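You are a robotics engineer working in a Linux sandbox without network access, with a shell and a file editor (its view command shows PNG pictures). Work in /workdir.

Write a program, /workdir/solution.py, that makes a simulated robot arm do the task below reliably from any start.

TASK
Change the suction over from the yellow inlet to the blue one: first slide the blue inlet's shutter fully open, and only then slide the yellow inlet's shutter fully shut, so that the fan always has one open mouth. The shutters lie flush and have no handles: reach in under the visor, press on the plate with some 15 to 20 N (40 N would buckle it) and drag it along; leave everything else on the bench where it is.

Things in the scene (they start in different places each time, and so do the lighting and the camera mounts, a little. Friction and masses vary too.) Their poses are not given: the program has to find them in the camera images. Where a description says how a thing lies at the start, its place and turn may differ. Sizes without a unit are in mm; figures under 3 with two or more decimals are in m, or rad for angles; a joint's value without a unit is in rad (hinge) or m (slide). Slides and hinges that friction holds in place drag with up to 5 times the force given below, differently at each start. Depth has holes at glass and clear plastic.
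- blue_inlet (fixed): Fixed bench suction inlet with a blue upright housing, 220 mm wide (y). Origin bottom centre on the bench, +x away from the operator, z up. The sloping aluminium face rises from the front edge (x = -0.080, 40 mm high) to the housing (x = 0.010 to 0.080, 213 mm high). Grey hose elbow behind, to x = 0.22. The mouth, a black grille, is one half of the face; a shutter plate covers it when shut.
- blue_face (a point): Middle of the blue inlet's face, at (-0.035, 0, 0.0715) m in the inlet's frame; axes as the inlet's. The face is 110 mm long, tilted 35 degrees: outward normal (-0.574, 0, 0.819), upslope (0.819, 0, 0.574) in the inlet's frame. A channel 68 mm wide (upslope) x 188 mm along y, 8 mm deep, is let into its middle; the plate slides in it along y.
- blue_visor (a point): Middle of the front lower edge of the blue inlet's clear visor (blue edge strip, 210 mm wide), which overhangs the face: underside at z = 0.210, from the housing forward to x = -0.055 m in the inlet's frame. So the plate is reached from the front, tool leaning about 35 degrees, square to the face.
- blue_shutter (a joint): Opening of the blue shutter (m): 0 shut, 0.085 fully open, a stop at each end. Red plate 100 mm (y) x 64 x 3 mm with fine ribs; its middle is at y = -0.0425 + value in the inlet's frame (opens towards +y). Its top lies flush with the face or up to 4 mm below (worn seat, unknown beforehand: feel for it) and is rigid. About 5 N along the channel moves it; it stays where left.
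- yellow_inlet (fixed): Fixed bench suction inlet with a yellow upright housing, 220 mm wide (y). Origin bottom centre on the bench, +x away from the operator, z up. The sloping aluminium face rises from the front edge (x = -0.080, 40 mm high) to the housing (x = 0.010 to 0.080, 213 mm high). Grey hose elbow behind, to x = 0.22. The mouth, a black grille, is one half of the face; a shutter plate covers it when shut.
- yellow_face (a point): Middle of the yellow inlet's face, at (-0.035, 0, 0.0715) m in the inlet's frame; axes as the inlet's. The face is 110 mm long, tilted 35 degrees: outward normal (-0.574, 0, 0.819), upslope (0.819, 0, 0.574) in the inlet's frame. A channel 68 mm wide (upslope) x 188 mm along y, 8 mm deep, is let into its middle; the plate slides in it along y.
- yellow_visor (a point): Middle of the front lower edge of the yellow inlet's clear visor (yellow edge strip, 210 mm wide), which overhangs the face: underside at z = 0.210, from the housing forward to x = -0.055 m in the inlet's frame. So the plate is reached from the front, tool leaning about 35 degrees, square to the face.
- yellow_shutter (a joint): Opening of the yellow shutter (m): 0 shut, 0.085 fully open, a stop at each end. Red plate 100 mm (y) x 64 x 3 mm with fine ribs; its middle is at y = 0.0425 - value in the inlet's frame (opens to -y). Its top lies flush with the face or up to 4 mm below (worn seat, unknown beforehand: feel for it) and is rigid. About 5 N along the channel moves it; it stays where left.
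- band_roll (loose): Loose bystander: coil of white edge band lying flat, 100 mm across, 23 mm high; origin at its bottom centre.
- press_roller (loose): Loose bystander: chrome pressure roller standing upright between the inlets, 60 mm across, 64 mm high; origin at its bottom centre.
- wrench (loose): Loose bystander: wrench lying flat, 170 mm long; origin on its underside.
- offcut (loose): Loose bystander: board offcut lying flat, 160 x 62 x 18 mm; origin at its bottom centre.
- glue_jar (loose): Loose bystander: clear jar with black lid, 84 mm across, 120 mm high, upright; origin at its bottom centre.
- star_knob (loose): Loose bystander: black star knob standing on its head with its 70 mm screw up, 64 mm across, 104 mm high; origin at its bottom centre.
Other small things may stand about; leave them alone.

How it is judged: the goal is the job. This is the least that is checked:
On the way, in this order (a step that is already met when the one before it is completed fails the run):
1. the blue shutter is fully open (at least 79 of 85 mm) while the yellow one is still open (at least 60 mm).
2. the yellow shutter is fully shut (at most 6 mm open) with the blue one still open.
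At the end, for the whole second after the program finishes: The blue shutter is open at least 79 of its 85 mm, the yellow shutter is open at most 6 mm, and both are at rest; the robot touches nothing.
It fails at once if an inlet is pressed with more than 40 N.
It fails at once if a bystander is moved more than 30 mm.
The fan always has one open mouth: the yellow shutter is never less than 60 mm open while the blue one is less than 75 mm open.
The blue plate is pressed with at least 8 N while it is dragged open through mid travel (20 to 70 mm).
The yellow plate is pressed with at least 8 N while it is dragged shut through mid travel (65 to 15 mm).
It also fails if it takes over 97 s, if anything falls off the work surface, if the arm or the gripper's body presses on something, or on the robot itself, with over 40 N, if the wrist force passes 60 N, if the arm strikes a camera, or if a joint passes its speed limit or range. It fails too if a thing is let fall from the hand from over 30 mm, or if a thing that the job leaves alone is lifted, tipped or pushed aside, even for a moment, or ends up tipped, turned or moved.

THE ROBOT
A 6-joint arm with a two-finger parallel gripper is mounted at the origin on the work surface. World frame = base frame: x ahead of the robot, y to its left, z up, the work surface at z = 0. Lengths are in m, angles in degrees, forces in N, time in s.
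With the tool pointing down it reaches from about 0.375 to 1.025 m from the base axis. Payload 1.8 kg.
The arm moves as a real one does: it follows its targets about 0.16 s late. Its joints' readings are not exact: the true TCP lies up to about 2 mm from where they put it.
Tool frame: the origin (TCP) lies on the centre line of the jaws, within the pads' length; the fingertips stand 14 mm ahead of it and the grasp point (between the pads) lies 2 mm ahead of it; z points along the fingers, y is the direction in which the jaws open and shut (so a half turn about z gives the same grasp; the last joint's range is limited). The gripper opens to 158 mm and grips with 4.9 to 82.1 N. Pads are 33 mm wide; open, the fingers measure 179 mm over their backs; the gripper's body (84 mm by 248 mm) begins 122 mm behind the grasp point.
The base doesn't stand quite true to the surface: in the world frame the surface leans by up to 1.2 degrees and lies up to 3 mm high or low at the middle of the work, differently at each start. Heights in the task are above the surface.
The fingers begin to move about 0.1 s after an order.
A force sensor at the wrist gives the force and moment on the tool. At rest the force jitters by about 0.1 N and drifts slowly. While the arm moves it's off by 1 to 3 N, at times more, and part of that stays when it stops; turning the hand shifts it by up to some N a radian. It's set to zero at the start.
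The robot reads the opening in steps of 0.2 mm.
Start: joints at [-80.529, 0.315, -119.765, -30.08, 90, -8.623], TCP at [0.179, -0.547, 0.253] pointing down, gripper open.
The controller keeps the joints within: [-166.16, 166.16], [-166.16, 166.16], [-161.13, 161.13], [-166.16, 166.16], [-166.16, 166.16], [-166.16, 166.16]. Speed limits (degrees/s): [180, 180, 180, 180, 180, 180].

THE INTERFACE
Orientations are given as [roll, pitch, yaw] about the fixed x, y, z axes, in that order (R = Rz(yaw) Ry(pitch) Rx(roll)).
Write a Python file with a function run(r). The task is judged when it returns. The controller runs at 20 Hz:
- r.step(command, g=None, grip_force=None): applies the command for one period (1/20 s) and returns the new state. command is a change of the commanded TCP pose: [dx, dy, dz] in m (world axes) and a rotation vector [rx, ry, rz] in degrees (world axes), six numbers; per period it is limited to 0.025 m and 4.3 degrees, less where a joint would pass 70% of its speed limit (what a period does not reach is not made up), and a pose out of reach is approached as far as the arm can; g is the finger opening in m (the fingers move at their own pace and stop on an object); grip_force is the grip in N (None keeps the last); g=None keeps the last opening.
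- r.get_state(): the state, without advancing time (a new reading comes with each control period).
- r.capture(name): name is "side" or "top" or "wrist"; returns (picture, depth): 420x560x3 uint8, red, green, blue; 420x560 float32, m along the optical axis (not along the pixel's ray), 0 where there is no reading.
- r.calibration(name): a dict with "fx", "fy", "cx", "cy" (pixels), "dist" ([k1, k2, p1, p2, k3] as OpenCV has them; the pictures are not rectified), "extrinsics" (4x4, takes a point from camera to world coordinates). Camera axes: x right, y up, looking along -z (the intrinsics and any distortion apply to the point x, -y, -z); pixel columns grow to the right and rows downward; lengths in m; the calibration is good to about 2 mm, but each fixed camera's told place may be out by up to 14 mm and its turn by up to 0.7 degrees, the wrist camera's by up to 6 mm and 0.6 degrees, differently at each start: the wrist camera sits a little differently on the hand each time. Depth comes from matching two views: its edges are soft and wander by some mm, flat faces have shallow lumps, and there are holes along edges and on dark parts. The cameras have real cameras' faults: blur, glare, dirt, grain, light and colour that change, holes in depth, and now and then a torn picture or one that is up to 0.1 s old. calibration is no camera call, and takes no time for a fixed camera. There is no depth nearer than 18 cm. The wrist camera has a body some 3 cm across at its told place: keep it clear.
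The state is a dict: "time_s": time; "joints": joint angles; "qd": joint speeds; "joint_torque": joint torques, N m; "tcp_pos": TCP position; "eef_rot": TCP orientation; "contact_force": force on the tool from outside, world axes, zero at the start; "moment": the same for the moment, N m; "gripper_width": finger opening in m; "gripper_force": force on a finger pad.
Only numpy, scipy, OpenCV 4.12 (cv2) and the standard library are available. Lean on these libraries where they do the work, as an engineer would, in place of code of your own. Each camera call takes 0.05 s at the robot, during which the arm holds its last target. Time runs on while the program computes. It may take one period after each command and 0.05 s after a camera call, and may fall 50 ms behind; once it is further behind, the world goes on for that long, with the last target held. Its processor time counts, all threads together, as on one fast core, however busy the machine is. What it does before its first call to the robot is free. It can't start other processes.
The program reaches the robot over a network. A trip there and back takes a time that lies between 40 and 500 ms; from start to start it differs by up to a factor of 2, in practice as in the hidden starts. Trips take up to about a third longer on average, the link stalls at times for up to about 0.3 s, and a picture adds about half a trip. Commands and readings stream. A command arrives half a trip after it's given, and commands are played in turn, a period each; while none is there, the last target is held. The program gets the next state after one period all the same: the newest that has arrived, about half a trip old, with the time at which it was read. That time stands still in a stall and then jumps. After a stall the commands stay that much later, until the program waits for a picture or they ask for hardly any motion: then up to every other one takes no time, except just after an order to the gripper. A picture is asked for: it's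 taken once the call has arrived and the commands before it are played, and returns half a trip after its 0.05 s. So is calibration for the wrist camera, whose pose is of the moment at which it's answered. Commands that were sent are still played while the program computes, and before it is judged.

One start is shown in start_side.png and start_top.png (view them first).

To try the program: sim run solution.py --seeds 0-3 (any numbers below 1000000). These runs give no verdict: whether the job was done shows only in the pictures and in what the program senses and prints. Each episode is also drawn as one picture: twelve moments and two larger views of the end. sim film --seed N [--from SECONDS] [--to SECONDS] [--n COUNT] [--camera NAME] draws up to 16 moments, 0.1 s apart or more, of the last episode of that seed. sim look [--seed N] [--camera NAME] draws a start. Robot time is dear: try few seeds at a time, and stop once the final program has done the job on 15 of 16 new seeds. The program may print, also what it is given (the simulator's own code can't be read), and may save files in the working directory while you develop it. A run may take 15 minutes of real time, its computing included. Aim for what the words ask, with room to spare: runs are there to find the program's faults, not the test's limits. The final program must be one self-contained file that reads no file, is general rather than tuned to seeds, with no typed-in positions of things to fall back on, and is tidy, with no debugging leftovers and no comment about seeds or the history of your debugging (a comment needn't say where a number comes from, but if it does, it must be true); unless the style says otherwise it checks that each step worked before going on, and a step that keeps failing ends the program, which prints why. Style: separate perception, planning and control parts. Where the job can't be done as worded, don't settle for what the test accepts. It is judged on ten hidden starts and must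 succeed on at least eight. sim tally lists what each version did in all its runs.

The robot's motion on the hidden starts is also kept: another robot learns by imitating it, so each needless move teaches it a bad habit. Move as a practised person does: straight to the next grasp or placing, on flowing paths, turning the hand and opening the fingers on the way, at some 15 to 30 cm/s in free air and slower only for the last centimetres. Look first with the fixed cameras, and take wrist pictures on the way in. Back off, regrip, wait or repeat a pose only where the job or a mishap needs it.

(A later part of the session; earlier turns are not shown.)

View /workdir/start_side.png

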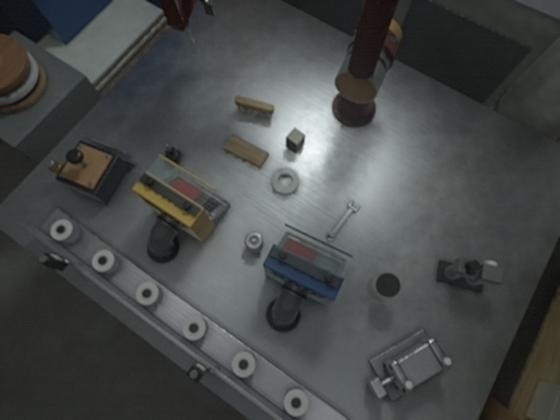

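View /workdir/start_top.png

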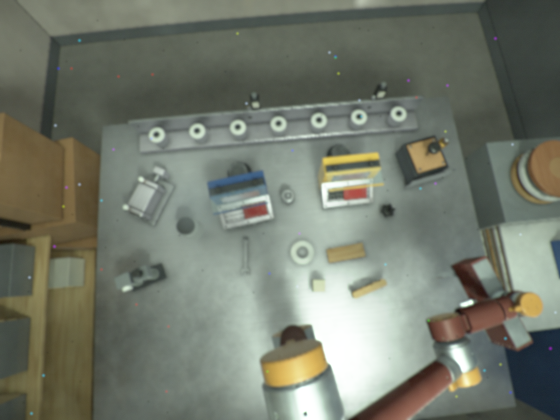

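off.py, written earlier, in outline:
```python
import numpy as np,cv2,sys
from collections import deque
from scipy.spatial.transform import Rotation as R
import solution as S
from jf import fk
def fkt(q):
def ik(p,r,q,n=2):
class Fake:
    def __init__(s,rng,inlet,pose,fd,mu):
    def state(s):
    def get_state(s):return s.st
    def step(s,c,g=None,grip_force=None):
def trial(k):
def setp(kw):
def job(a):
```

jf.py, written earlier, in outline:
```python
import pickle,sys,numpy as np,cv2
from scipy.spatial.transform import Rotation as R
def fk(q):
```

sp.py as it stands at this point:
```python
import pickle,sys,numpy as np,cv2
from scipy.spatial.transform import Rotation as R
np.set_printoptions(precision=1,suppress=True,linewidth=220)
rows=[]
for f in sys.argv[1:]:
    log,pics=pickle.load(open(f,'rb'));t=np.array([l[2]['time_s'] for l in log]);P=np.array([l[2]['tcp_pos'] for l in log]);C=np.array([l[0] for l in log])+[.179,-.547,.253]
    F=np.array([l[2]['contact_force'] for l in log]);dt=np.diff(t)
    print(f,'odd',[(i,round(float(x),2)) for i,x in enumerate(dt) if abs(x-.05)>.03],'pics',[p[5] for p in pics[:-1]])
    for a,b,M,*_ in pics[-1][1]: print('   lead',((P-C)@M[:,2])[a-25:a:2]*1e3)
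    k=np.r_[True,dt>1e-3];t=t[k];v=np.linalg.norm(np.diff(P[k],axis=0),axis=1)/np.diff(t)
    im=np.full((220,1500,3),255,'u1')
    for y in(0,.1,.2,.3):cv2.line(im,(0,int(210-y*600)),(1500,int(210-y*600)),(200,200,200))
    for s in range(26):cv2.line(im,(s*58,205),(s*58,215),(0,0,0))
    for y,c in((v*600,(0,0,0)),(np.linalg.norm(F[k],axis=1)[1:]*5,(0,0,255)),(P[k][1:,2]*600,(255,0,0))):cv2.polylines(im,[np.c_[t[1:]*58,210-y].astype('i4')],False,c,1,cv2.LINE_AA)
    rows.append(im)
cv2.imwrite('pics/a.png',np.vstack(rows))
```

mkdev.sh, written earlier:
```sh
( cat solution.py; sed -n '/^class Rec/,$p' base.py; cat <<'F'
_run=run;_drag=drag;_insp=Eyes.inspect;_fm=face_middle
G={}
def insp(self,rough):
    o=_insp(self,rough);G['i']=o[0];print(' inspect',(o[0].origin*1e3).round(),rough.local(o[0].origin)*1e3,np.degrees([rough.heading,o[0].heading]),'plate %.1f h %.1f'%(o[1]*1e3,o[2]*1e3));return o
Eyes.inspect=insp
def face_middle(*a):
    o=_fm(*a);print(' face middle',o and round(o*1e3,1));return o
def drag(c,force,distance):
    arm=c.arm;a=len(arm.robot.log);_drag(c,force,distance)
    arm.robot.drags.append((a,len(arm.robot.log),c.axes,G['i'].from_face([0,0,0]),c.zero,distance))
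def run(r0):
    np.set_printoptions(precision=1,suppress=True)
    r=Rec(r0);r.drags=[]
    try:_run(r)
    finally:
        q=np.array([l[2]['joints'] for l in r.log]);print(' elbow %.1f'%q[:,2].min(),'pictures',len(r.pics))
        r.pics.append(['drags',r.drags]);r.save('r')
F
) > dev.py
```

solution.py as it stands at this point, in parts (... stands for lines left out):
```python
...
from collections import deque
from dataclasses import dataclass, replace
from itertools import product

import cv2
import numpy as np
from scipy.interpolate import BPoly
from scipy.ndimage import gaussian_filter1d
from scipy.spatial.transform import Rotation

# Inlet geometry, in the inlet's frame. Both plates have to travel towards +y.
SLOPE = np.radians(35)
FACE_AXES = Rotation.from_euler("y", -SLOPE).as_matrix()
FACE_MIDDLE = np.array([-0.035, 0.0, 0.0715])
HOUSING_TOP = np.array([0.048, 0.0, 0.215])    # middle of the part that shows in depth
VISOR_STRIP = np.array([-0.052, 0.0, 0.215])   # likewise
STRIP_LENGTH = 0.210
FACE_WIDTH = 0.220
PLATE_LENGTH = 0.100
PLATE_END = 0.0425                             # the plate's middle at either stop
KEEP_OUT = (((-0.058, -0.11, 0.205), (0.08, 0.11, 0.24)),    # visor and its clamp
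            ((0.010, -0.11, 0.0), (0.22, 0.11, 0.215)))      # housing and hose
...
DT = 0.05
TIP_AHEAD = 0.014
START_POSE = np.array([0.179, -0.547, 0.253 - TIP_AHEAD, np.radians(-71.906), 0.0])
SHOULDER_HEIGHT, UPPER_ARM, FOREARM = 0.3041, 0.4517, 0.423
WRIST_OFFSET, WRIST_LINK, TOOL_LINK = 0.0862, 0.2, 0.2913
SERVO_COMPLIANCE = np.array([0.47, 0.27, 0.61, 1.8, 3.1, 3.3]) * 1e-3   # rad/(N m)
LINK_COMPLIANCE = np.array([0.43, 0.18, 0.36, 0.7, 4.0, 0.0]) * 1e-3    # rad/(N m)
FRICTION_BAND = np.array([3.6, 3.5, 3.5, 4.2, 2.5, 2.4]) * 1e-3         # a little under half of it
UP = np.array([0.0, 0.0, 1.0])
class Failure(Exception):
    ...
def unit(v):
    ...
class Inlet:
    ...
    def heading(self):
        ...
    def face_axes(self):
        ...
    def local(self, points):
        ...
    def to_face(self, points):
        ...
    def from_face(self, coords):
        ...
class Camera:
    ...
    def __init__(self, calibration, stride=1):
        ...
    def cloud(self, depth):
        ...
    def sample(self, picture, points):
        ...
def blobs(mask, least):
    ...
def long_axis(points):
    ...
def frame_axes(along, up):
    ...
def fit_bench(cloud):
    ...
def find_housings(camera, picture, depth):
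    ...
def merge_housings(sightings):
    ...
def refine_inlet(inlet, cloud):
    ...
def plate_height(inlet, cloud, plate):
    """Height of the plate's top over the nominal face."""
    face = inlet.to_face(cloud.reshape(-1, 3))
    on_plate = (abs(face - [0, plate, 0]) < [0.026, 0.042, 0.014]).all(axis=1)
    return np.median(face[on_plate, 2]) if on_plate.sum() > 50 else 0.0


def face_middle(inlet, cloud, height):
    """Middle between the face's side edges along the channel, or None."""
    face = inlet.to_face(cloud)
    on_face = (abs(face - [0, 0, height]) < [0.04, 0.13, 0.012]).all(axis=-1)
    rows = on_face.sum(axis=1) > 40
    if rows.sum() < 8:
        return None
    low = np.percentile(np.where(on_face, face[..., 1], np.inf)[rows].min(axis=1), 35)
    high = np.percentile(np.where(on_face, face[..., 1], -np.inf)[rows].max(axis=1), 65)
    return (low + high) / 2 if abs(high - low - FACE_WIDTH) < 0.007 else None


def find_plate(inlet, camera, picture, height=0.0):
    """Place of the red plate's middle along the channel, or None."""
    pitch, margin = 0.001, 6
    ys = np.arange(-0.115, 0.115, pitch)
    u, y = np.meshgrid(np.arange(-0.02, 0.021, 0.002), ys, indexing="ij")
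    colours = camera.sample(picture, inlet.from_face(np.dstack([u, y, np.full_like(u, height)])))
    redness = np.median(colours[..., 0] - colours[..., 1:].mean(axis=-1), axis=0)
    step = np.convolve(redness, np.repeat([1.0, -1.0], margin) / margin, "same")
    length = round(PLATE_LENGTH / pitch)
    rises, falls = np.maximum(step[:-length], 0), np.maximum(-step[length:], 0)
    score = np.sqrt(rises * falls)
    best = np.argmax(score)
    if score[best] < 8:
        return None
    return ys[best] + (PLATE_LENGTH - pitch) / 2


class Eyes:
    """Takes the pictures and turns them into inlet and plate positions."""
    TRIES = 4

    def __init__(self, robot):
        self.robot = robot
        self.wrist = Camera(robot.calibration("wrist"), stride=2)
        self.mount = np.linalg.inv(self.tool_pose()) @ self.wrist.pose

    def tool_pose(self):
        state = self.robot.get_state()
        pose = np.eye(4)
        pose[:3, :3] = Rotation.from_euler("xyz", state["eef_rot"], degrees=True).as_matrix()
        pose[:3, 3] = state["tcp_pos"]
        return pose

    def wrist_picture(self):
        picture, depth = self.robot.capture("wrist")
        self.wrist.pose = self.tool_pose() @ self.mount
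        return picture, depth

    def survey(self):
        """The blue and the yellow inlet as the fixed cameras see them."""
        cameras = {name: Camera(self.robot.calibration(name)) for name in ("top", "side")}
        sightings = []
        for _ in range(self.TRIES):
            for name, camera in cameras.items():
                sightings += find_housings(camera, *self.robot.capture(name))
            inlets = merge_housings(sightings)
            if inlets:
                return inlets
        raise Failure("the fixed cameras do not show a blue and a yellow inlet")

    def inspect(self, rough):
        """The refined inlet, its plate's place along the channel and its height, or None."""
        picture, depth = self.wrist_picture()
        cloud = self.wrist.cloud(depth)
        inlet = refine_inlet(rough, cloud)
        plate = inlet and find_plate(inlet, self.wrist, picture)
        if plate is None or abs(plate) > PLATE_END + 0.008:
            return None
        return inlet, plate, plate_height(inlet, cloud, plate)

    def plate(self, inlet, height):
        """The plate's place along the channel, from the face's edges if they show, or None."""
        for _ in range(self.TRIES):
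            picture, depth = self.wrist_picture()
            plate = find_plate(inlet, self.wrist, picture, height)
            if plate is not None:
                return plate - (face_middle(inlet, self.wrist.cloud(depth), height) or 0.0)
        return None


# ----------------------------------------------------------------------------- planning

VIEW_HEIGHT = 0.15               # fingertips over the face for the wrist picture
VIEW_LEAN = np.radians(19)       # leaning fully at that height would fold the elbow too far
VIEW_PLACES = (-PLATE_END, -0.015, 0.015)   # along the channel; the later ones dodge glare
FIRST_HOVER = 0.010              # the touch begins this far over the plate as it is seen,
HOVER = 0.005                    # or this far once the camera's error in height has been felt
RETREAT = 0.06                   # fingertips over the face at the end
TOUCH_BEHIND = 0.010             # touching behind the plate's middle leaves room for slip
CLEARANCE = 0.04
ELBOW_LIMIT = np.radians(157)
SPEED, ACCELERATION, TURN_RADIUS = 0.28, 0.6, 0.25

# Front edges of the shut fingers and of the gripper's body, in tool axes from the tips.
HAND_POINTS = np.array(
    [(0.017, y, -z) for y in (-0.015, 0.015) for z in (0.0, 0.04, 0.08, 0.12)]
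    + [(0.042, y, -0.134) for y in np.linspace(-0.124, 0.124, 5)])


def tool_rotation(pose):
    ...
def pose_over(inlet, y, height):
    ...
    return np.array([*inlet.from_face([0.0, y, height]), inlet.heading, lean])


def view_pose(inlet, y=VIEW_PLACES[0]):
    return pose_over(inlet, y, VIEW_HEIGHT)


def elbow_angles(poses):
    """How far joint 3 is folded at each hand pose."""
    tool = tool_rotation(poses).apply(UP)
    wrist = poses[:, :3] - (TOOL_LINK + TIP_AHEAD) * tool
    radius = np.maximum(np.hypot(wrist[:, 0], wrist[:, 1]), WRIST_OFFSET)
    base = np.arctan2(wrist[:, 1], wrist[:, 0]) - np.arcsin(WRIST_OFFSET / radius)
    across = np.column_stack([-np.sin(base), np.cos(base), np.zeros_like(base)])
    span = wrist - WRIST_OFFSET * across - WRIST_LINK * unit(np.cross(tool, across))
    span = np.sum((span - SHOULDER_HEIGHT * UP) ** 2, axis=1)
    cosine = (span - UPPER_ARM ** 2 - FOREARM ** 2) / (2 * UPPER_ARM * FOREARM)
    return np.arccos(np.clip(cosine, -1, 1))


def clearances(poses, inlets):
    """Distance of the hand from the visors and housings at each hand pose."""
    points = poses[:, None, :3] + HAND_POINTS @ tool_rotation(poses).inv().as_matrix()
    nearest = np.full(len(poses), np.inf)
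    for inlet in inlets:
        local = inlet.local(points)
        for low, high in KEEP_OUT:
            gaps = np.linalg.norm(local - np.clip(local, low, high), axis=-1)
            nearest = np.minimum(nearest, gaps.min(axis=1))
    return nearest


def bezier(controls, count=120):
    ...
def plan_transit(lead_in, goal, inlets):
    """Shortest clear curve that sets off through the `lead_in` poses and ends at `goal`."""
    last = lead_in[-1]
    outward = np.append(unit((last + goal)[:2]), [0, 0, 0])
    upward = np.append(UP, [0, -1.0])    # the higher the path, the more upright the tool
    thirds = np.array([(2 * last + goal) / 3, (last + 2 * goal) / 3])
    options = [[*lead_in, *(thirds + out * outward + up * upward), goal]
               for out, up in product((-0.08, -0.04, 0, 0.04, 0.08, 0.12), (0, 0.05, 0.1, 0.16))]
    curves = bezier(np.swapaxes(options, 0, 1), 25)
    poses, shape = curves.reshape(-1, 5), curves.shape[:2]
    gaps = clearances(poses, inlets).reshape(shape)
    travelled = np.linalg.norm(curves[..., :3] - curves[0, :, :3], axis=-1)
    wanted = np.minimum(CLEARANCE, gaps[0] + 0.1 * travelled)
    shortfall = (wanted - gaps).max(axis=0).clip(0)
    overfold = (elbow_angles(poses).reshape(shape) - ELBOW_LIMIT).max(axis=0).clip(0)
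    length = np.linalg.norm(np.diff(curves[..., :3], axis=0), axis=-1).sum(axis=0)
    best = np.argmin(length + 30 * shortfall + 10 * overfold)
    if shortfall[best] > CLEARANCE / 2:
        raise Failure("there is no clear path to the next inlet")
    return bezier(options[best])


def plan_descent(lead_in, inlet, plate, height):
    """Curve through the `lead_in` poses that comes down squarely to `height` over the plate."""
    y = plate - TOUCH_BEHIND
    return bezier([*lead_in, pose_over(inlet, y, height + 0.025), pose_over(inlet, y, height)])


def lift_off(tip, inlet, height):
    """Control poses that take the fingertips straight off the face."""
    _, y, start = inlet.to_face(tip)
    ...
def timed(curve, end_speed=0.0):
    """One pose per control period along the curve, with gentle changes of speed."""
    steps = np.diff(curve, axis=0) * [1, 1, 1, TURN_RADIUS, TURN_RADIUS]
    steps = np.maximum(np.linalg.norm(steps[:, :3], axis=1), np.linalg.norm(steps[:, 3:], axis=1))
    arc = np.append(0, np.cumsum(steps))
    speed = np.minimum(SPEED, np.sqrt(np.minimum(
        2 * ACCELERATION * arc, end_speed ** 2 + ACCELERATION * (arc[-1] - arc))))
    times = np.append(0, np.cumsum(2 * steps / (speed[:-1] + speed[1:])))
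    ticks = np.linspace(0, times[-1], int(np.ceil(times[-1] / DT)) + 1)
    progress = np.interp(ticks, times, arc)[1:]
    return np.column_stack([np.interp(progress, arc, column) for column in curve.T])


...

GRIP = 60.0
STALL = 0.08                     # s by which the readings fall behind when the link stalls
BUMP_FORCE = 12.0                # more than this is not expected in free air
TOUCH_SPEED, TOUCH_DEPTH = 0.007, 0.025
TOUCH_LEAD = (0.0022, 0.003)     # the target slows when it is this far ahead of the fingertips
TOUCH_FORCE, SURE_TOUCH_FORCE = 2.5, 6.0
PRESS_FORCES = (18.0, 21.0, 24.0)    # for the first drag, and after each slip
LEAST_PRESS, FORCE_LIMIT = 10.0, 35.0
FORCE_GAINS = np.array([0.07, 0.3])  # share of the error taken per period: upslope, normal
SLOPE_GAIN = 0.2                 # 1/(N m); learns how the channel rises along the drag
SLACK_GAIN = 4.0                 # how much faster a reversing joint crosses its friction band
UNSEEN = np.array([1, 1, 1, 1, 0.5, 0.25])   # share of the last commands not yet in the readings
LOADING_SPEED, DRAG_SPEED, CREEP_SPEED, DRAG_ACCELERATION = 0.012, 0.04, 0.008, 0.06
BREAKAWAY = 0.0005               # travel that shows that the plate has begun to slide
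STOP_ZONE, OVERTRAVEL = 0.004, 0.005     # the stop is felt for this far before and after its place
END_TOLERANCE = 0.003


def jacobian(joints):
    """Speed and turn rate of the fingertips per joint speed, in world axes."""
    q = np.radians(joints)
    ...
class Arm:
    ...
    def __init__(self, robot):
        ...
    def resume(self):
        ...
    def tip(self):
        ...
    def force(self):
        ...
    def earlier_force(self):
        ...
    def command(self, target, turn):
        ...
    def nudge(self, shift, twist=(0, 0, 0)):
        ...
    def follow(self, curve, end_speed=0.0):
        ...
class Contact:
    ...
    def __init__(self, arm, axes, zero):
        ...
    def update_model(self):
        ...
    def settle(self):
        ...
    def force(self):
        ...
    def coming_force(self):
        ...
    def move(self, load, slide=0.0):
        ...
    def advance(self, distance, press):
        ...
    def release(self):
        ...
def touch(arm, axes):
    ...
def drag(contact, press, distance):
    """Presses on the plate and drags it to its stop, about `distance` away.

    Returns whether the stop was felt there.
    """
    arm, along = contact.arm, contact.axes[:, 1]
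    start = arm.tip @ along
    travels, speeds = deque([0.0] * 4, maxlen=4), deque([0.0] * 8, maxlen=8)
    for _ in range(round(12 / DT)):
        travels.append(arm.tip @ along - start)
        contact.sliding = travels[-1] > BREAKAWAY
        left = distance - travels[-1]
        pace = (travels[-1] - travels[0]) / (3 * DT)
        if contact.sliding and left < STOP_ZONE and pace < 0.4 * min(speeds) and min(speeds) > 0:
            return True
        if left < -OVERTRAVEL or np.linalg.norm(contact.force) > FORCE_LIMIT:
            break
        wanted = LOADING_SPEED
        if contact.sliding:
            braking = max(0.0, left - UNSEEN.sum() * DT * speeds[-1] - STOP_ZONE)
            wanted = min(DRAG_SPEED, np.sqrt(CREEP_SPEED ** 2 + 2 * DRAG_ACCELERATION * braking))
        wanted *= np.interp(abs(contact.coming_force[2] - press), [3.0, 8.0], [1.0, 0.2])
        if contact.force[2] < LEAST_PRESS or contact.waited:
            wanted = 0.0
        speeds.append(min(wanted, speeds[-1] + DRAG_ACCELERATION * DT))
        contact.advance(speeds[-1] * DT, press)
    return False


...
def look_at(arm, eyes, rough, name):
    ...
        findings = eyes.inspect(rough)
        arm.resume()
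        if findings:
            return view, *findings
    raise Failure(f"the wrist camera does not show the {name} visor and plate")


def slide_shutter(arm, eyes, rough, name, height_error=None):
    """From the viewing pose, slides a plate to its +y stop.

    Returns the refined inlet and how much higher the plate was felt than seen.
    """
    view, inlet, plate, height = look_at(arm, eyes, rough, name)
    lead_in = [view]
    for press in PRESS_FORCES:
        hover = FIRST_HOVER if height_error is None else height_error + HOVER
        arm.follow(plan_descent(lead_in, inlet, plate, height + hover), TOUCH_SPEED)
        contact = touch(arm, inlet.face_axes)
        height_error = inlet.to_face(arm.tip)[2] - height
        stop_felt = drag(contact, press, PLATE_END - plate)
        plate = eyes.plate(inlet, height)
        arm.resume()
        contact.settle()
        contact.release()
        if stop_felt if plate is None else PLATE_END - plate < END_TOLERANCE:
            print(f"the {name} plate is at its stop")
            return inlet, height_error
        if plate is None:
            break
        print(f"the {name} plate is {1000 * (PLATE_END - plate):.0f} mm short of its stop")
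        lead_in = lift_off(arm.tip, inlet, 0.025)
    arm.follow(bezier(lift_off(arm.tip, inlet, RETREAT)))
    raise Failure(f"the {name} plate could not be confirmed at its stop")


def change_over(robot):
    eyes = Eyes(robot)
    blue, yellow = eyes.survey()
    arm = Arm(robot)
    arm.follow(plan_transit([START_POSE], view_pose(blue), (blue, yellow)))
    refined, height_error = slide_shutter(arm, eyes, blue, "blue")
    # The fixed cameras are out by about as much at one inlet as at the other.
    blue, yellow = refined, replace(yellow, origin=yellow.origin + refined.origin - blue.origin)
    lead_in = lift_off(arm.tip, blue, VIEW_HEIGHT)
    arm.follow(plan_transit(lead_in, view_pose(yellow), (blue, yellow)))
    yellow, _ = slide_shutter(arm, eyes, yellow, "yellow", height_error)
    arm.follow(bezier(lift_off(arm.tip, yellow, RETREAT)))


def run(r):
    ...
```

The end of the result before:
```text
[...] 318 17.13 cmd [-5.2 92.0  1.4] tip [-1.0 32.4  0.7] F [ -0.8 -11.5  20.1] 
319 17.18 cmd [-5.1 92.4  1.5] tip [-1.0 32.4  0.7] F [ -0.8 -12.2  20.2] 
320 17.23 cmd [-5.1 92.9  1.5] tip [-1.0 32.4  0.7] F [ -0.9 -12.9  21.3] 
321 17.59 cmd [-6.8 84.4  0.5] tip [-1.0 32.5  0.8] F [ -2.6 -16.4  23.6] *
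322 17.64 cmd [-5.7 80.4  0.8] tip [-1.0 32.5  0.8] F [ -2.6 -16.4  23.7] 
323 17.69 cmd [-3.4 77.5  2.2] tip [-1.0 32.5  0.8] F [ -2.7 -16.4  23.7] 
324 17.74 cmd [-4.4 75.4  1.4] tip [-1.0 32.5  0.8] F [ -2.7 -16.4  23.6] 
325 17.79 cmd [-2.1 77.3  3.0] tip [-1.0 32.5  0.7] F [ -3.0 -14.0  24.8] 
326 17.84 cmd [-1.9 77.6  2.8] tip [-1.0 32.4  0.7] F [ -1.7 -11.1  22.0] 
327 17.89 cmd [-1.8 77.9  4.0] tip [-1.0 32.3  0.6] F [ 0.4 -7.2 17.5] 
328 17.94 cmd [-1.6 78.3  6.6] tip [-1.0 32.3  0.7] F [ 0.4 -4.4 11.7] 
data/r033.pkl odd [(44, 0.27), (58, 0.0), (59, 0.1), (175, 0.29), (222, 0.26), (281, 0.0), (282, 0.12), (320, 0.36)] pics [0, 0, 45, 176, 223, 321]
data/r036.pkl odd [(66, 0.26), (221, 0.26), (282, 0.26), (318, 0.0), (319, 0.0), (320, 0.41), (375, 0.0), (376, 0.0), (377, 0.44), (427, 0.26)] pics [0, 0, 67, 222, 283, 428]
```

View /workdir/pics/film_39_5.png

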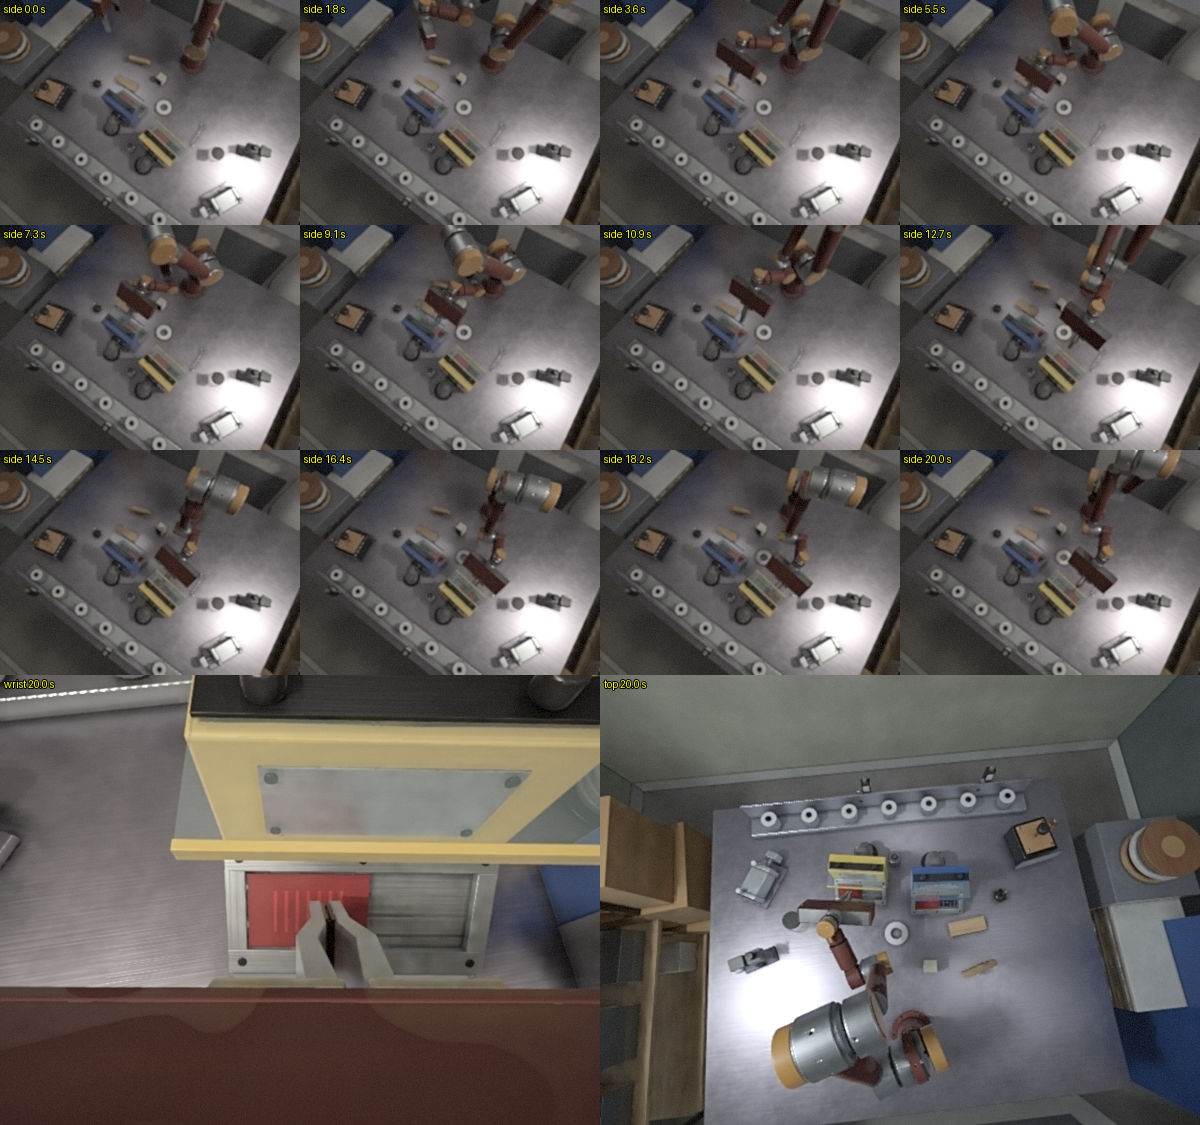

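```bash
cd /workdir; python3 - <<'E'
s=open('solution.py').read()
def rep(a,b):
    global s
    assert s.count(a)==1,a
    s=s.replace(a,b)
a=s.index('def elbow_angles');b=s.index('def clearances')
s=s[:a]+'''def arm_angles(poses):
    """Joints 1 to 4 at each hand pose."""
    tool = tool_rotation(poses).apply(UP)
    wrist = poses[:, :3] - (TOOL_LINK + TIP_AHEAD) * tool
    radius = np.maximum(np.hypot(wrist[:, 0], wrist[:, 1]), WRIST_OFFSET)
    base = np.arctan2(wrist[:, 1], wrist[:, 0]) - np.arcsin(WRIST_OFFSET / radius)
    to_arm_plane = Rotation.from_euler("z", -base[:, None])
    link = unit(np.cross(to_arm_plane.apply(tool), [0, 1, 0]))
    out, _, up = (to_arm_plane.apply(wrist) - WRIST_LINK * link - SHOULDER_HEIGHT * UP).T
    cosine = (out ** 2 + up ** 2 - UPPER_ARM ** 2 - FOREARM ** 2) / (2 * UPPER_ARM * FOREARM)
    fold = np.arccos(np.clip(cosine, -1, 1))
    shoulder = np.arctan2(out, up) - np.arctan2(FOREARM * np.sin(fold),
                                                UPPER_ARM + FOREARM * np.cos(fold))
    pitch = np.arctan2(link[:, 0], link[:, 2]) - shoulder - fold
    return np.column_stack([base, shoulder, -fold, pitch])


'''+s[b:]
rep("(elbow_angles(poses).reshape(shape) - ELBOW_LIMIT)","(-arm_angles(poses)[:, 2].reshape(shape) - ELBOW_LIMIT)")
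rep("SPEED, ACCELERATION, TURN_RADIUS = 0.28, 0.6, 0.25\n","SPEED, ACCELERATION = 0.28, 0.6\nTURN_SPEED = np.radians(60)\nJOINT_SPEED = np.radians(90)     # well under the speed at which the controller clips commands\n")
rep('''    steps = np.diff(curve, axis=0) * [1, 1, 1, TURN_RADIUS, TURN_RADIUS]
    steps = np.maximum(np.linalg.norm(steps[:, :3], axis=1), np.linalg.norm(steps[:, 3:], axis=1))
''','''    moves, joint_moves = np.diff(curve, axis=0), np.diff(arm_angles(curve), axis=0)
    steps = SPEED * np.max([np.linalg.norm(moves[:, :3], axis=1) / SPEED,
                            np.linalg.norm(moves[:, 3:], axis=1) / TURN_SPEED,
                            abs(joint_moves).max(axis=1) / JOINT_SPEED], axis=0)
''')
rep("from scipy.ndimage import gaussian_filter1d\n","")
rep('''            braking = max(0.0, left - UNSEEN.sum() * DT * speeds[-1] - STOP_ZONE)
            wanted = min(DRAG_SPEED, np.sqrt(CREEP_SPEED ** 2 + 2 * DRAG_ACCELERATION * braking))
''','''            commanded += speeds[-1] * DT
            braking = max(0.0, distance - STOP_ZONE - commanded)
            wanted = min(DRAG_SPEED, np.sqrt(CREEP_SPEED ** 2 + 2 * DRAG_ACCELERATION * braking))
        else:
            commanded = travels[-1] + UNSEEN.sum() * DT * speeds[-1]
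''')
rep("    for _ in range(round(12 / DT)):","    commanded = 0.0\n    for _ in range(round(12 / DT)):")
rep("STOP_ZONE, OVERTRAVEL = 0.004, 0.005     # the stop is felt for this far before and after its place","STOP_ZONE, OVERTRAVEL = 0.004, 0.005     # the stop may come this much early or late")
rep("PRESS_FORCES = (18.0,","PRESS_FORCES = (17.5,")
open('solution.py','w').write(s)
E
sh mkdev.sh
cat > t4.py <<'E'
from off import *
from solution import *
import glob,pickle
from jf import load
np.set_printoptions(precision=1,suppress=True,linewidth=200)
for f in sorted(glob.glob('data/r03[3-8]*')):
    D=load(f);print(f,'cmd deg/s',np.degrees(abs(np.diff(D['Qc'],axis=0)).max(0))*20)
rng=np.random.default_rng(0);W=[]
for k in range(150):
    sg=(-1)**k;mk=lambda sg:Inlet(np.array([rng.uniform(.55,.7),sg*rng.uniform(.145,.28),0]),R.from_euler('z',rng.uniform(-20,20) if k%3 else sg*rng.uniform(-10,20),degrees=True).as_matrix())
    b,y=mk(sg),mk(-sg)
    try:
        cs=[plan_transit([START_POSE],view_pose(b),(b,y)),plan_descent([view_pose(b)],b,-.04,.005),plan_transit(lift_off(b.from_face([0,.033,-.004]),b,.15),view_pose(y),(b,y)),plan_descent([view_pose(y)],y,-.04,0),bezier(lift_off(y.from_face([0,.033,-.004]),y,.06))]
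    except Failure as e: print(k,e,b.origin,y.origin);continue
    P=np.vstack([timed(c) for c in cs]);q=q0;Q=[]
    for p in P: q=ik(p[:3],tool_rotation(p),q,2);Q.append(q)
    Q=np.array(Q);assert abs(arm_angles(P)-Q[:,:4]).max()<.02,abs(arm_angles(P)-Q[:,:4]).max(0)
    v=np.degrees(abs(np.diff(Q,axis=0)))*20;n=np.cumsum([len(timed(c)) for c in cs]);v[n[:-1]-1]=0
    W.append([*v.max(0),*np.degrees(abs(Q).max(0)),len(P)*.05,-clearances(P,(b,y)).min()*1e3])
W=np.array(W);print(W.max(0),np.sort(W[:,8])[-12:],np.sort(W[:,-1])[-8:],W[:,-2].mean())
ev(n=48)
E
OMP_NUM_THREADS=1 python3 t4.py
```

```text
data/r033.pkl cmd deg/s [ 46.3 123.5  30.7 142.   18.9  49.1]
data/r034.pkl cmd deg/s [ 38.7  92.1  25.9 106.8  14.9  30. ]
data/r035.pkl cmd deg/s [ 42.6  81.5  29.7 110.8  12.1  27.9]
data/r036.pkl cmd deg/s [ 44.8  92.8  30.3 126.1  14.8  38.5]
data/r037.pkl cmd deg/s [32.1 69.1 19.8 92.8 17.5 25.2]
data/r038.pkl cmd deg/s [ 45.1  74.3  29.2 104.2  22.3  50.8]
[ 55.5  88.1  32.8  90.   27.9  74.1  80.4  48.5 158.6 145.3 121.9  66.6  10.5  -4.3] [157.  157.  157.2 157.2 157.3 157.3 157.4 157.5 157.5 157.9 158.1 158.6] [-17.7 -17.7 -17.7 -17.7 -17.7 -17.7 -17.7  -4.3] 9.092666666666668
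{} 
   T,min,max,rms,peak,|F|,slip,left  mean [ 5.0 16.2 21.8  1.5 22.3 25.4  0.0  0.0] worst [ 6.5 11.2 26.1  3.1 26.1 30.5  0.0  0.0]
```

```bash
cd /workdir; cat > t5.py <<'E'
import pickle,glob,numpy as np,solution as S
from solution import *
S.HAND_POINTS=np.array([(x,y,-z) for x in(-.042,0,.042) for y in np.linspace(-.124,.124,9) for z in(.134,.17,.2)])
L=[]
for f in sorted(glob.glob('data/g*.pkl')):
    d=pickle.load(open(f,'rb'));L.append([d['top'],d['side']])
for f in sorted(glob.glob('data/f*.pkl')):
    L.append([(p[1],p[2],p[-1]) for p in pickle.load(open(f,'rb'))[1]])
for l in L:
    b,y=merge_housings(sum([find_housings(Camera(c),a,b) for a,b,c in l],[]))
    c=[clearances(np.array([pose_over(i,t,h) for t in(-.0525,.0325) for h in(-.004,.02,.05)]),[o]).min()*1e3 for i,o in((b,y),(y,b))]
    print('%.0f'%(1e3*np.linalg.norm(b.origin-y.origin)),'%.0f'%(1e3*abs(b.origin-y.origin)[0]),np.round(c),end=' | ')
E
python3 t5.py
```

```text
398 28 [133. 106.] | 401 5 [146. 149.] | 409 30 [154. 134.] | 413 16 [170. 137.] | 328 79 [88. 46.] | 416 30 [129. 138.] | 415 81 [161. 127.] | 397 9 [130. 102.] | 376 82 [100.  88.] | 322 51 [86. 25.] | 421 57 [168. 137.] | 413 16 [159. 167.] | 382 45 [140.  80.] | 374 23 [111.  95.] | 385 54 [124.  98.] | 492 45 [213. 189.] | 491 15 [232. 213.] | 355 11 [ 88. 102.] | 450 26 [138. 156.] | 447 39 [178. 148.] | 460 42 [175. 162.] | 472 15 [208. 192.] | 377 4 [115.  66.] | 381 21 [130. 120.] | 292 34 [33. 42.] | 372 22 [109. 128.] |
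```

```bash
cd /workdir; cat > t6.py <<'E'
import pickle,glob,numpy as np,solution as S
from solution import *
from off import R
g=pickle.load(open(sorted(glob.glob('data/g*'))[0],'rb'))
def T(s):
    M=np.eye(4);M[:3,:3]=R.from_euler('xyz',s['eef_rot'],degrees=True).as_matrix();M[:3,3]=s['tcp_pos'];return M
mount=np.linalg.inv(T(g['s']))@g['wrist'][2]['extrinsics'];cam=Camera(g['wrist'][2],2)
for f in sorted(glob.glob('data/r03*')+glob.glob('data/r029*')):
    log,pics=pickle.load(open(f,'rb'));w=[p for p in pics if p[0]=='wrist']
    for k,(a,b,M,o,z,d) in enumerate(pics[-1][1]):
        ax=M@FACE_AXES.T;inl=Inlet(o-ax@FACE_MIDDLE,ax);p=w[2*k];cam.pose=T(p[4])@mount;h=plate_height(inl,cam.cloud(p[2]),.0425-d)
        p=w[2*k+1];cam.pose=T(p[4])@mount;face=inl.to_face(cam.cloud(p[2]));pl=find_plate(inl,cam,p[1],h)
        on=(abs(face-[0,0,h])<[.04,.13,.012]).all(-1);rows=on.sum(1)>40
        hi=np.where(on,face[...,1],-np.inf)[rows].max(1);lo=np.where(on,face[...,1],np.inf)[rows].min(1)
        print(f,k,rows.sum(),'near %.1f'%((np.percentile(hi,65)-pl)*1e3-67.5),'spread %.1f'%(np.ptp(np.percentile(hi,[40,90]))*1e3),'far %.1f'%((np.percentile(lo,35)-pl)*1e3+152.5))
E
python3 t6.py
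```

```text
data/r029.pkl 0 54 near -0.0 spread 0.8 far -1.2
data/r029.pkl 1 54 near 0.1 spread 1.0 far -1.2
data/r030.pkl 0 56 near -1.0 spread 0.6 far -2.1
data/r030.pkl 1 56 near -0.4 spread 0.7 far -1.1
data/r031.pkl 0 54 near -0.2 spread 0.8 far -1.6
data/r031.pkl 1 55 near -0.3 spread 0.8 far -0.7
data/r032.pkl 0 55 near -0.8 spread 1.0 far 0.7
data/r032.pkl 1 55 near -1.6 spread 0.7 far -0.2
data/r033.pkl 0 51 near -0.6 spread 0.9 far -1.7
data/r033.pkl 1 52 near -0.3 spread 1.0 far -3.0
data/r034.pkl 0 55 near -1.2 spread 0.8 far -0.7
data/r034.pkl 1 55 near -0.8 spread 0.9 far -0.5
data/r035.pkl 0 55 near -0.4 spread 0.8 far 0.6
data/r035.pkl 1 56 near -0.5 spread 1.0 far -0.6
data/r036.pkl 0 57 near -0.2 spread 0.7 far -3.5
data/r036.pkl 1 55 near -1.2 spread 0.7 far -0.9
data/r037.pkl 0 55 near -1.2 spread 0.8 far -3.3
data/r037.pkl 1 55 near -0.7 spread 0.8 far -2.2
data/r038.pkl 0 54 near -0.9 spread 0.8 far -0.1
data/r038.pkl 1 55 near -1.4 spread 0.9 far -0.2
```

```bash
cd /workdir; python3 - <<'E'
s=open('solution.py').read()
def rep(a,b):
    global s
    assert s.count(a)==1,a
    s=s.replace(a,b)
a=s.index('def face_middle');b=s.index('def find_plate')
s=s[:a]+'''def face_edge(inlet, cloud, height):
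    """Place of the face's +y edge along the channel, or None."""
    face = inlet.to_face(cloud)
    on_face = (abs(face - [0, 0, height]) < [0.04, 0.13, 0.012]).all(axis=-1)
    ends = np.where(on_face, face[..., 1], -np.inf).max(axis=1)
    ends = ends[abs(ends - FACE_WIDTH / 2) < 0.01]
    if len(ends) < 12:
        return None
    low, edge, high = np.percentile(ends, [55, 75, 90])
    return edge if high - low < 0.0025 else None


'''+s[b:]
a=s.index('    def plate(self');b=s.index('# ----------------------------------------------------------------------------- planning')
s=s[:a]+'''    def shortfall(self, inlet, height):
        """How far the plate is from its stop, measured against the face's edge, or None."""
        for _ in range(2):
            picture, depth = self.wrist_picture()
            plate = find_plate(inlet, self.wrist, picture, height)
            edge = face_edge(inlet, self.wrist.cloud(depth), height)
            if plate is not None and edge is not None:
                return (edge - plate) - (FACE_WIDTH / 2 - PLATE_END)
        return None


'''+s[b:]
rep("    TRIES = 4\n","")
rep("range(self.TRIES)","range(4)")
rep("TOUCH_BEHIND = 0.010             # touching behind the plate's middle leaves room for slip\n","TOUCH_PLACES = (-0.01, 0.0, 0.01, -0.02, 0.02)   # from the plate's middle, best first\n")
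rep('''# Front edges of the shut fingers and of the gripper's body, in tool axes from the tips.''','''# Outline of the shut fingers and of the gripper's body, in tool axes from the tips.''')
rep('''    + [(0.042, y, -0.134) for y in np.linspace(-0.124, 0.124, 5)])''','''    + [(x, y, -z) for x, z in ((-0.042, 0.134), (0.0, 0.134), (0.042, 0.134), (0.042, 0.17))
       for y in np.linspace(-0.124, 0.124, 5)])''')
rep('''def plan_descent(lead_in, inlet, plate, height):
    """Curve through the `lead_in` poses that comes down squarely to `height` over the plate."""
    y = plate - TOUCH_BEHIND
''','''def choose_touch(inlet, plate, neighbour):
    """Where along the channel to touch, so that the drag keeps the hand off the neighbour."""
    def room(place):
        poses = [pose_over(inlet, y + place, h) for y in (plate, PLATE_END) for h in (0.0, 0.03)]
        return min(CLEARANCE, clearances(np.array(poses), [neighbour]).min())

    return plate + max(TOUCH_PLACES, key=room)


def plan_descent(lead_in, inlet, y, height):
    """Curve through the `lead_in` poses that comes down squarely to `height` over the face."""
''')
a=s.index('def slide_shutter');b=s.index('def change_over')
s=s[:a]+'''def slide_shutter(arm, eyes, rough, neighbour, name, height_error=None):
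    """From the viewing pose, slides a plate to its +y stop.

    Returns the refined inlet and how much higher the plate was felt than seen.
    """
    view, inlet, plate, height = look_at(arm, eyes, rough, name)
    lead_in = [view]
    for press in PRESS_FORCES:
        hover = FIRST_HOVER if height_error is None else height_error + HOVER
        place = choose_touch(inlet, plate, neighbour)
        arm.follow(plan_descent(lead_in, inlet, place, height + hover), TOUCH_SPEED)
        contact = touch(arm, inlet.face_axes)
        height_error = inlet.to_face(arm.tip)[2] - height
        stop_felt = drag(contact, press, PLATE_END - plate)
        shortfall = eyes.shortfall(inlet, height)
        arm.resume()
        contact.settle()
        contact.release()
        if shortfall is None:
            print(f"{name} plate: picture unreadable, stop felt: {stop_felt}")
            if stop_felt:
                return inlet, height_error
            break
        print(f"{name} plate: {1000 * shortfall:.1f} mm from its stop, stop felt: {stop_felt}")
        if shortfall < END_TOLERANCE:
            return inlet, height_error
        plate, lead_in = PLATE_END - shortfall, lift_off(arm.tip, inlet, 0.025)
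    arm.follow(bezier(lift_off(arm.tip, inlet, RETREAT)))
    raise Failure(f"the {name} plate could not be confirmed at its stop")


'''+s[b:]
rep('blue, "blue")','blue, yellow, "blue")');rep('yellow, "yellow", h','yellow, blue, "yellow", h')
open('solution.py','w').write(s)
m=open('mkdev.sh').read()
m=m.replace(";_fm=face_middle","");a=m.index('_pl=Eyes');b=m.index('def drag');m=m[:a]+m[b:]
open('mkdev.sh','w').write(m)
E
sh mkdev.sh; cat dev.py - > stress.py <<'E'
PRESS_FORCES=(11.0,21.0,24.0);LEAST_PRESS=6
_i2=Eyes.inspect;N=[0]
def i2(self,rough):
    o=_i2(self,rough);N[0]+=1
    return None if N[0] in(1,3,4) else o
Eyes.inspect=i2
E
sim run stress.py --seeds 10 | grep -v drawn;  sim run dev.py --seeds 5,23 | grep -v drawn; python3 pl.py $(ls data/r*|tail -3); cp pics/a.png pics/b.png; python3 sp.py $(ls data/r*|tail -3)
```

View /workdir/pics/a.png

View /workdir/pics/b.png

```text
seed 10: ran (40.23 s, 0.05 s of it while the program computed)
  peaks (forces smoothed over 0.04 s; joint_speed as a share of its limit): {'wrist_N': 29.41, 'joint_speed': 0.43}
  printed:
     inspect [633. 190.   3.] [ 1.9 -1.2 -3. ] [-8.6 -8.1] plate -31.5 h -4.4
     inspect [632. 189.   2.] [ 0.8 -2.  -3.9] [-8.6 -8.3] plate -31.5 h -3.9
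     felt False
    blue plate: 48.1 mm from its stop, stop felt: False
     felt True
    blue plate: -0.9 mm from its stop, stop felt: True
     inspect [ 648. -233.   -1.] [ -0.8 -11.2   4.2] [8.  8.5] plate -40.5 h -5.0
     inspect [ 647. -228.   -0.] [-1.4 -5.9  4.6] [8.  8.4] plate -39.5 h -4.9
     inspect [ 646. -228.   -0.] [-1.5 -5.8  4.4] [8.  8.5] plate -39.5 h -5.0
     felt False
    yellow plate: 75.7 mm from its stop, stop felt: False
     felt True
    yellow plate: -0.9 mm from its stop, stop felt: True
     elbow -153.0 pictures 11
    /workdir/data/r039.pkl
1 run
seed 5: ran (22.2 s, 0.05 s of it while the program computed)
  peaks (forces smoothed over 0.04 s; joint_speed as a share of its limit): {'wrist_N': 26.34, 'joint_speed': 0.5}
  printed:
     inspect [ 561. -164.   -0.] [ 8.5 -1.   5. ] [-3.3 -3.8] plate -31.5 h -3.8
     felt True
    blue plate: -0.5 mm from its stop, stop felt: True
     inspect [641. 157.   6.] [ 0.8  3.3 -0.4] [-8.9 -9.4] plate -38.5 h -5.1
     felt True
    yellow plate: 0.3 mm from its stop, stop felt: True
     elbow -158.1 pictures 6
    /workdir/data/r040.pkl
seed 23: ran (24.78 s)
  peaks (forces smoothed over 0.04 s; joint_speed as a share of its limit): {'wrist_N': 26.95, 'joint_speed': 0.45}
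  printed:
     inspect [639. 168.  10.] [-0.3 15.4  9.7] [-12.  -12.5] plate -38.5 h -4.1
     felt True
    blue plate: 0.2 mm from its stop, stop felt: True
     inspect [ 604. -135.   12.] [ -2.4 -12.8  -0.2] [-2.9 -3.3] plate -35.5 h -2.9
     felt True
    yellow plate: -0.4 mm from its stop, stop felt: True
     elbow -152.6 pictures 6
    /workdir/data/r041.pkl
2 run
data/r039.pkl T 5.6 Fn -0.2..18.9 Fn max 18.9 drag 6.2 |F| 23.1 travel-dist 6.6 u [-0.6 -8.1] n [-3.4 -3.9]
data/r039.pkl T 5.0 Fn 20.2..22.3 Fn max 26.6 drag 12.1 |F| 30.4 travel-dist 1.5 u [-0.6 -0.8] n [-3.4 -3.6]
data/r040.pkl T 5.8 Fn 16.4..21.6 Fn max 22.6 drag 12.2 |F| 24.8 travel-dist -0.5 u [-0.4 -0. ] n [0.2 0. ]
data/r040.pkl T 5.6 Fn -0.0..19.7 Fn max 23.8 drag 9.1 |F| 26.9 travel-dist 0.2 u [-0.5 -0.9] n [-0.2  0. ]
data/r041.pkl T 5.5 Fn 16.6..20.0 Fn max 21.8 drag 12.4 |F| 27.0 travel-dist -1.2 u [-0.6 -0.5] n [-9.3 -9.3]
data/r041.pkl T 5.7 Fn 16.6..20.3 Fn max 20.8 drag 9.0 |F| 22.2 travel-dist 0.3 u [-0.4 -0.5] n [-8.4 -8.2]
data/r039.pkl odd [(10, 0.0), (11, 0.0), (12, 0.17), (70, 0.33), (81, 0.22), (225, 0.21), (341, 0.21), (404, 0.21), (415, 0.21), (426, 0.21), (557, 0.21), (601, 0.01), (602, 0.09), (617, 0.0), (618, 0.0), (619, 0.32), (712, 0.21)] pics [0, 0, 71, 82, 226, 342, 405, 416, 427, 558, 713]
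   lead [1.6 1.6 1.5 1.4 1.4 1.4 1.4 1.4 1.4 1.4 1.4 1.4 1.6]
   lead [13.3 10.8  5.7  1.6  1.   1.4  1.6  1.7  1.5  1.5  1.4  1.4  1.5]
   lead [14.1  7.6  2.3  0.7  1.2  1.6  1.6  1.6  1.6  1.7  1.8  1.9  2.2]
   lead [11.7  8.3  2.6 -0.2  0.5  1.2  1.5  1.7  1.8  2.   2.1  1.8  2. ]
data/r040.pkl odd [(44, 0.27), (58, 0.0), (59, 0.1), (185, 0.29), (236, 0.26), (281, 0.0), (282, 0.12), (364, 0.36)] pics [0, 0, 45, 186, 237, 365]
   lead [5.3 0.9 0.4 1.3 1.9 2.  2.  1.9 1.9 1.9 1.8 1.8 2.2]
   lead [25.1 17.9 10.3  4.1  0.9  1.2  2.   2.3  2.1  1.9  1.8  1.9  2.1]
data/r041.pkl odd [(68, 0.24), (128, 0.0), (129, 0.0), (130, 0.47), (225, 0.23), (279, 0.25), (413, 0.25)] pics [0, 0, 69, 226, 280, 414]
   lead [1.5 1.5 1.6 1.5 1.7 2.4 0.9 1.3 1.5 1.5 1.6 1.5 1.8]
   lead [14.8  7.7  1.6  0.3  1.   1.6  1.7  1.7  1.6  1.5  1.5  1.5  1.8]
```

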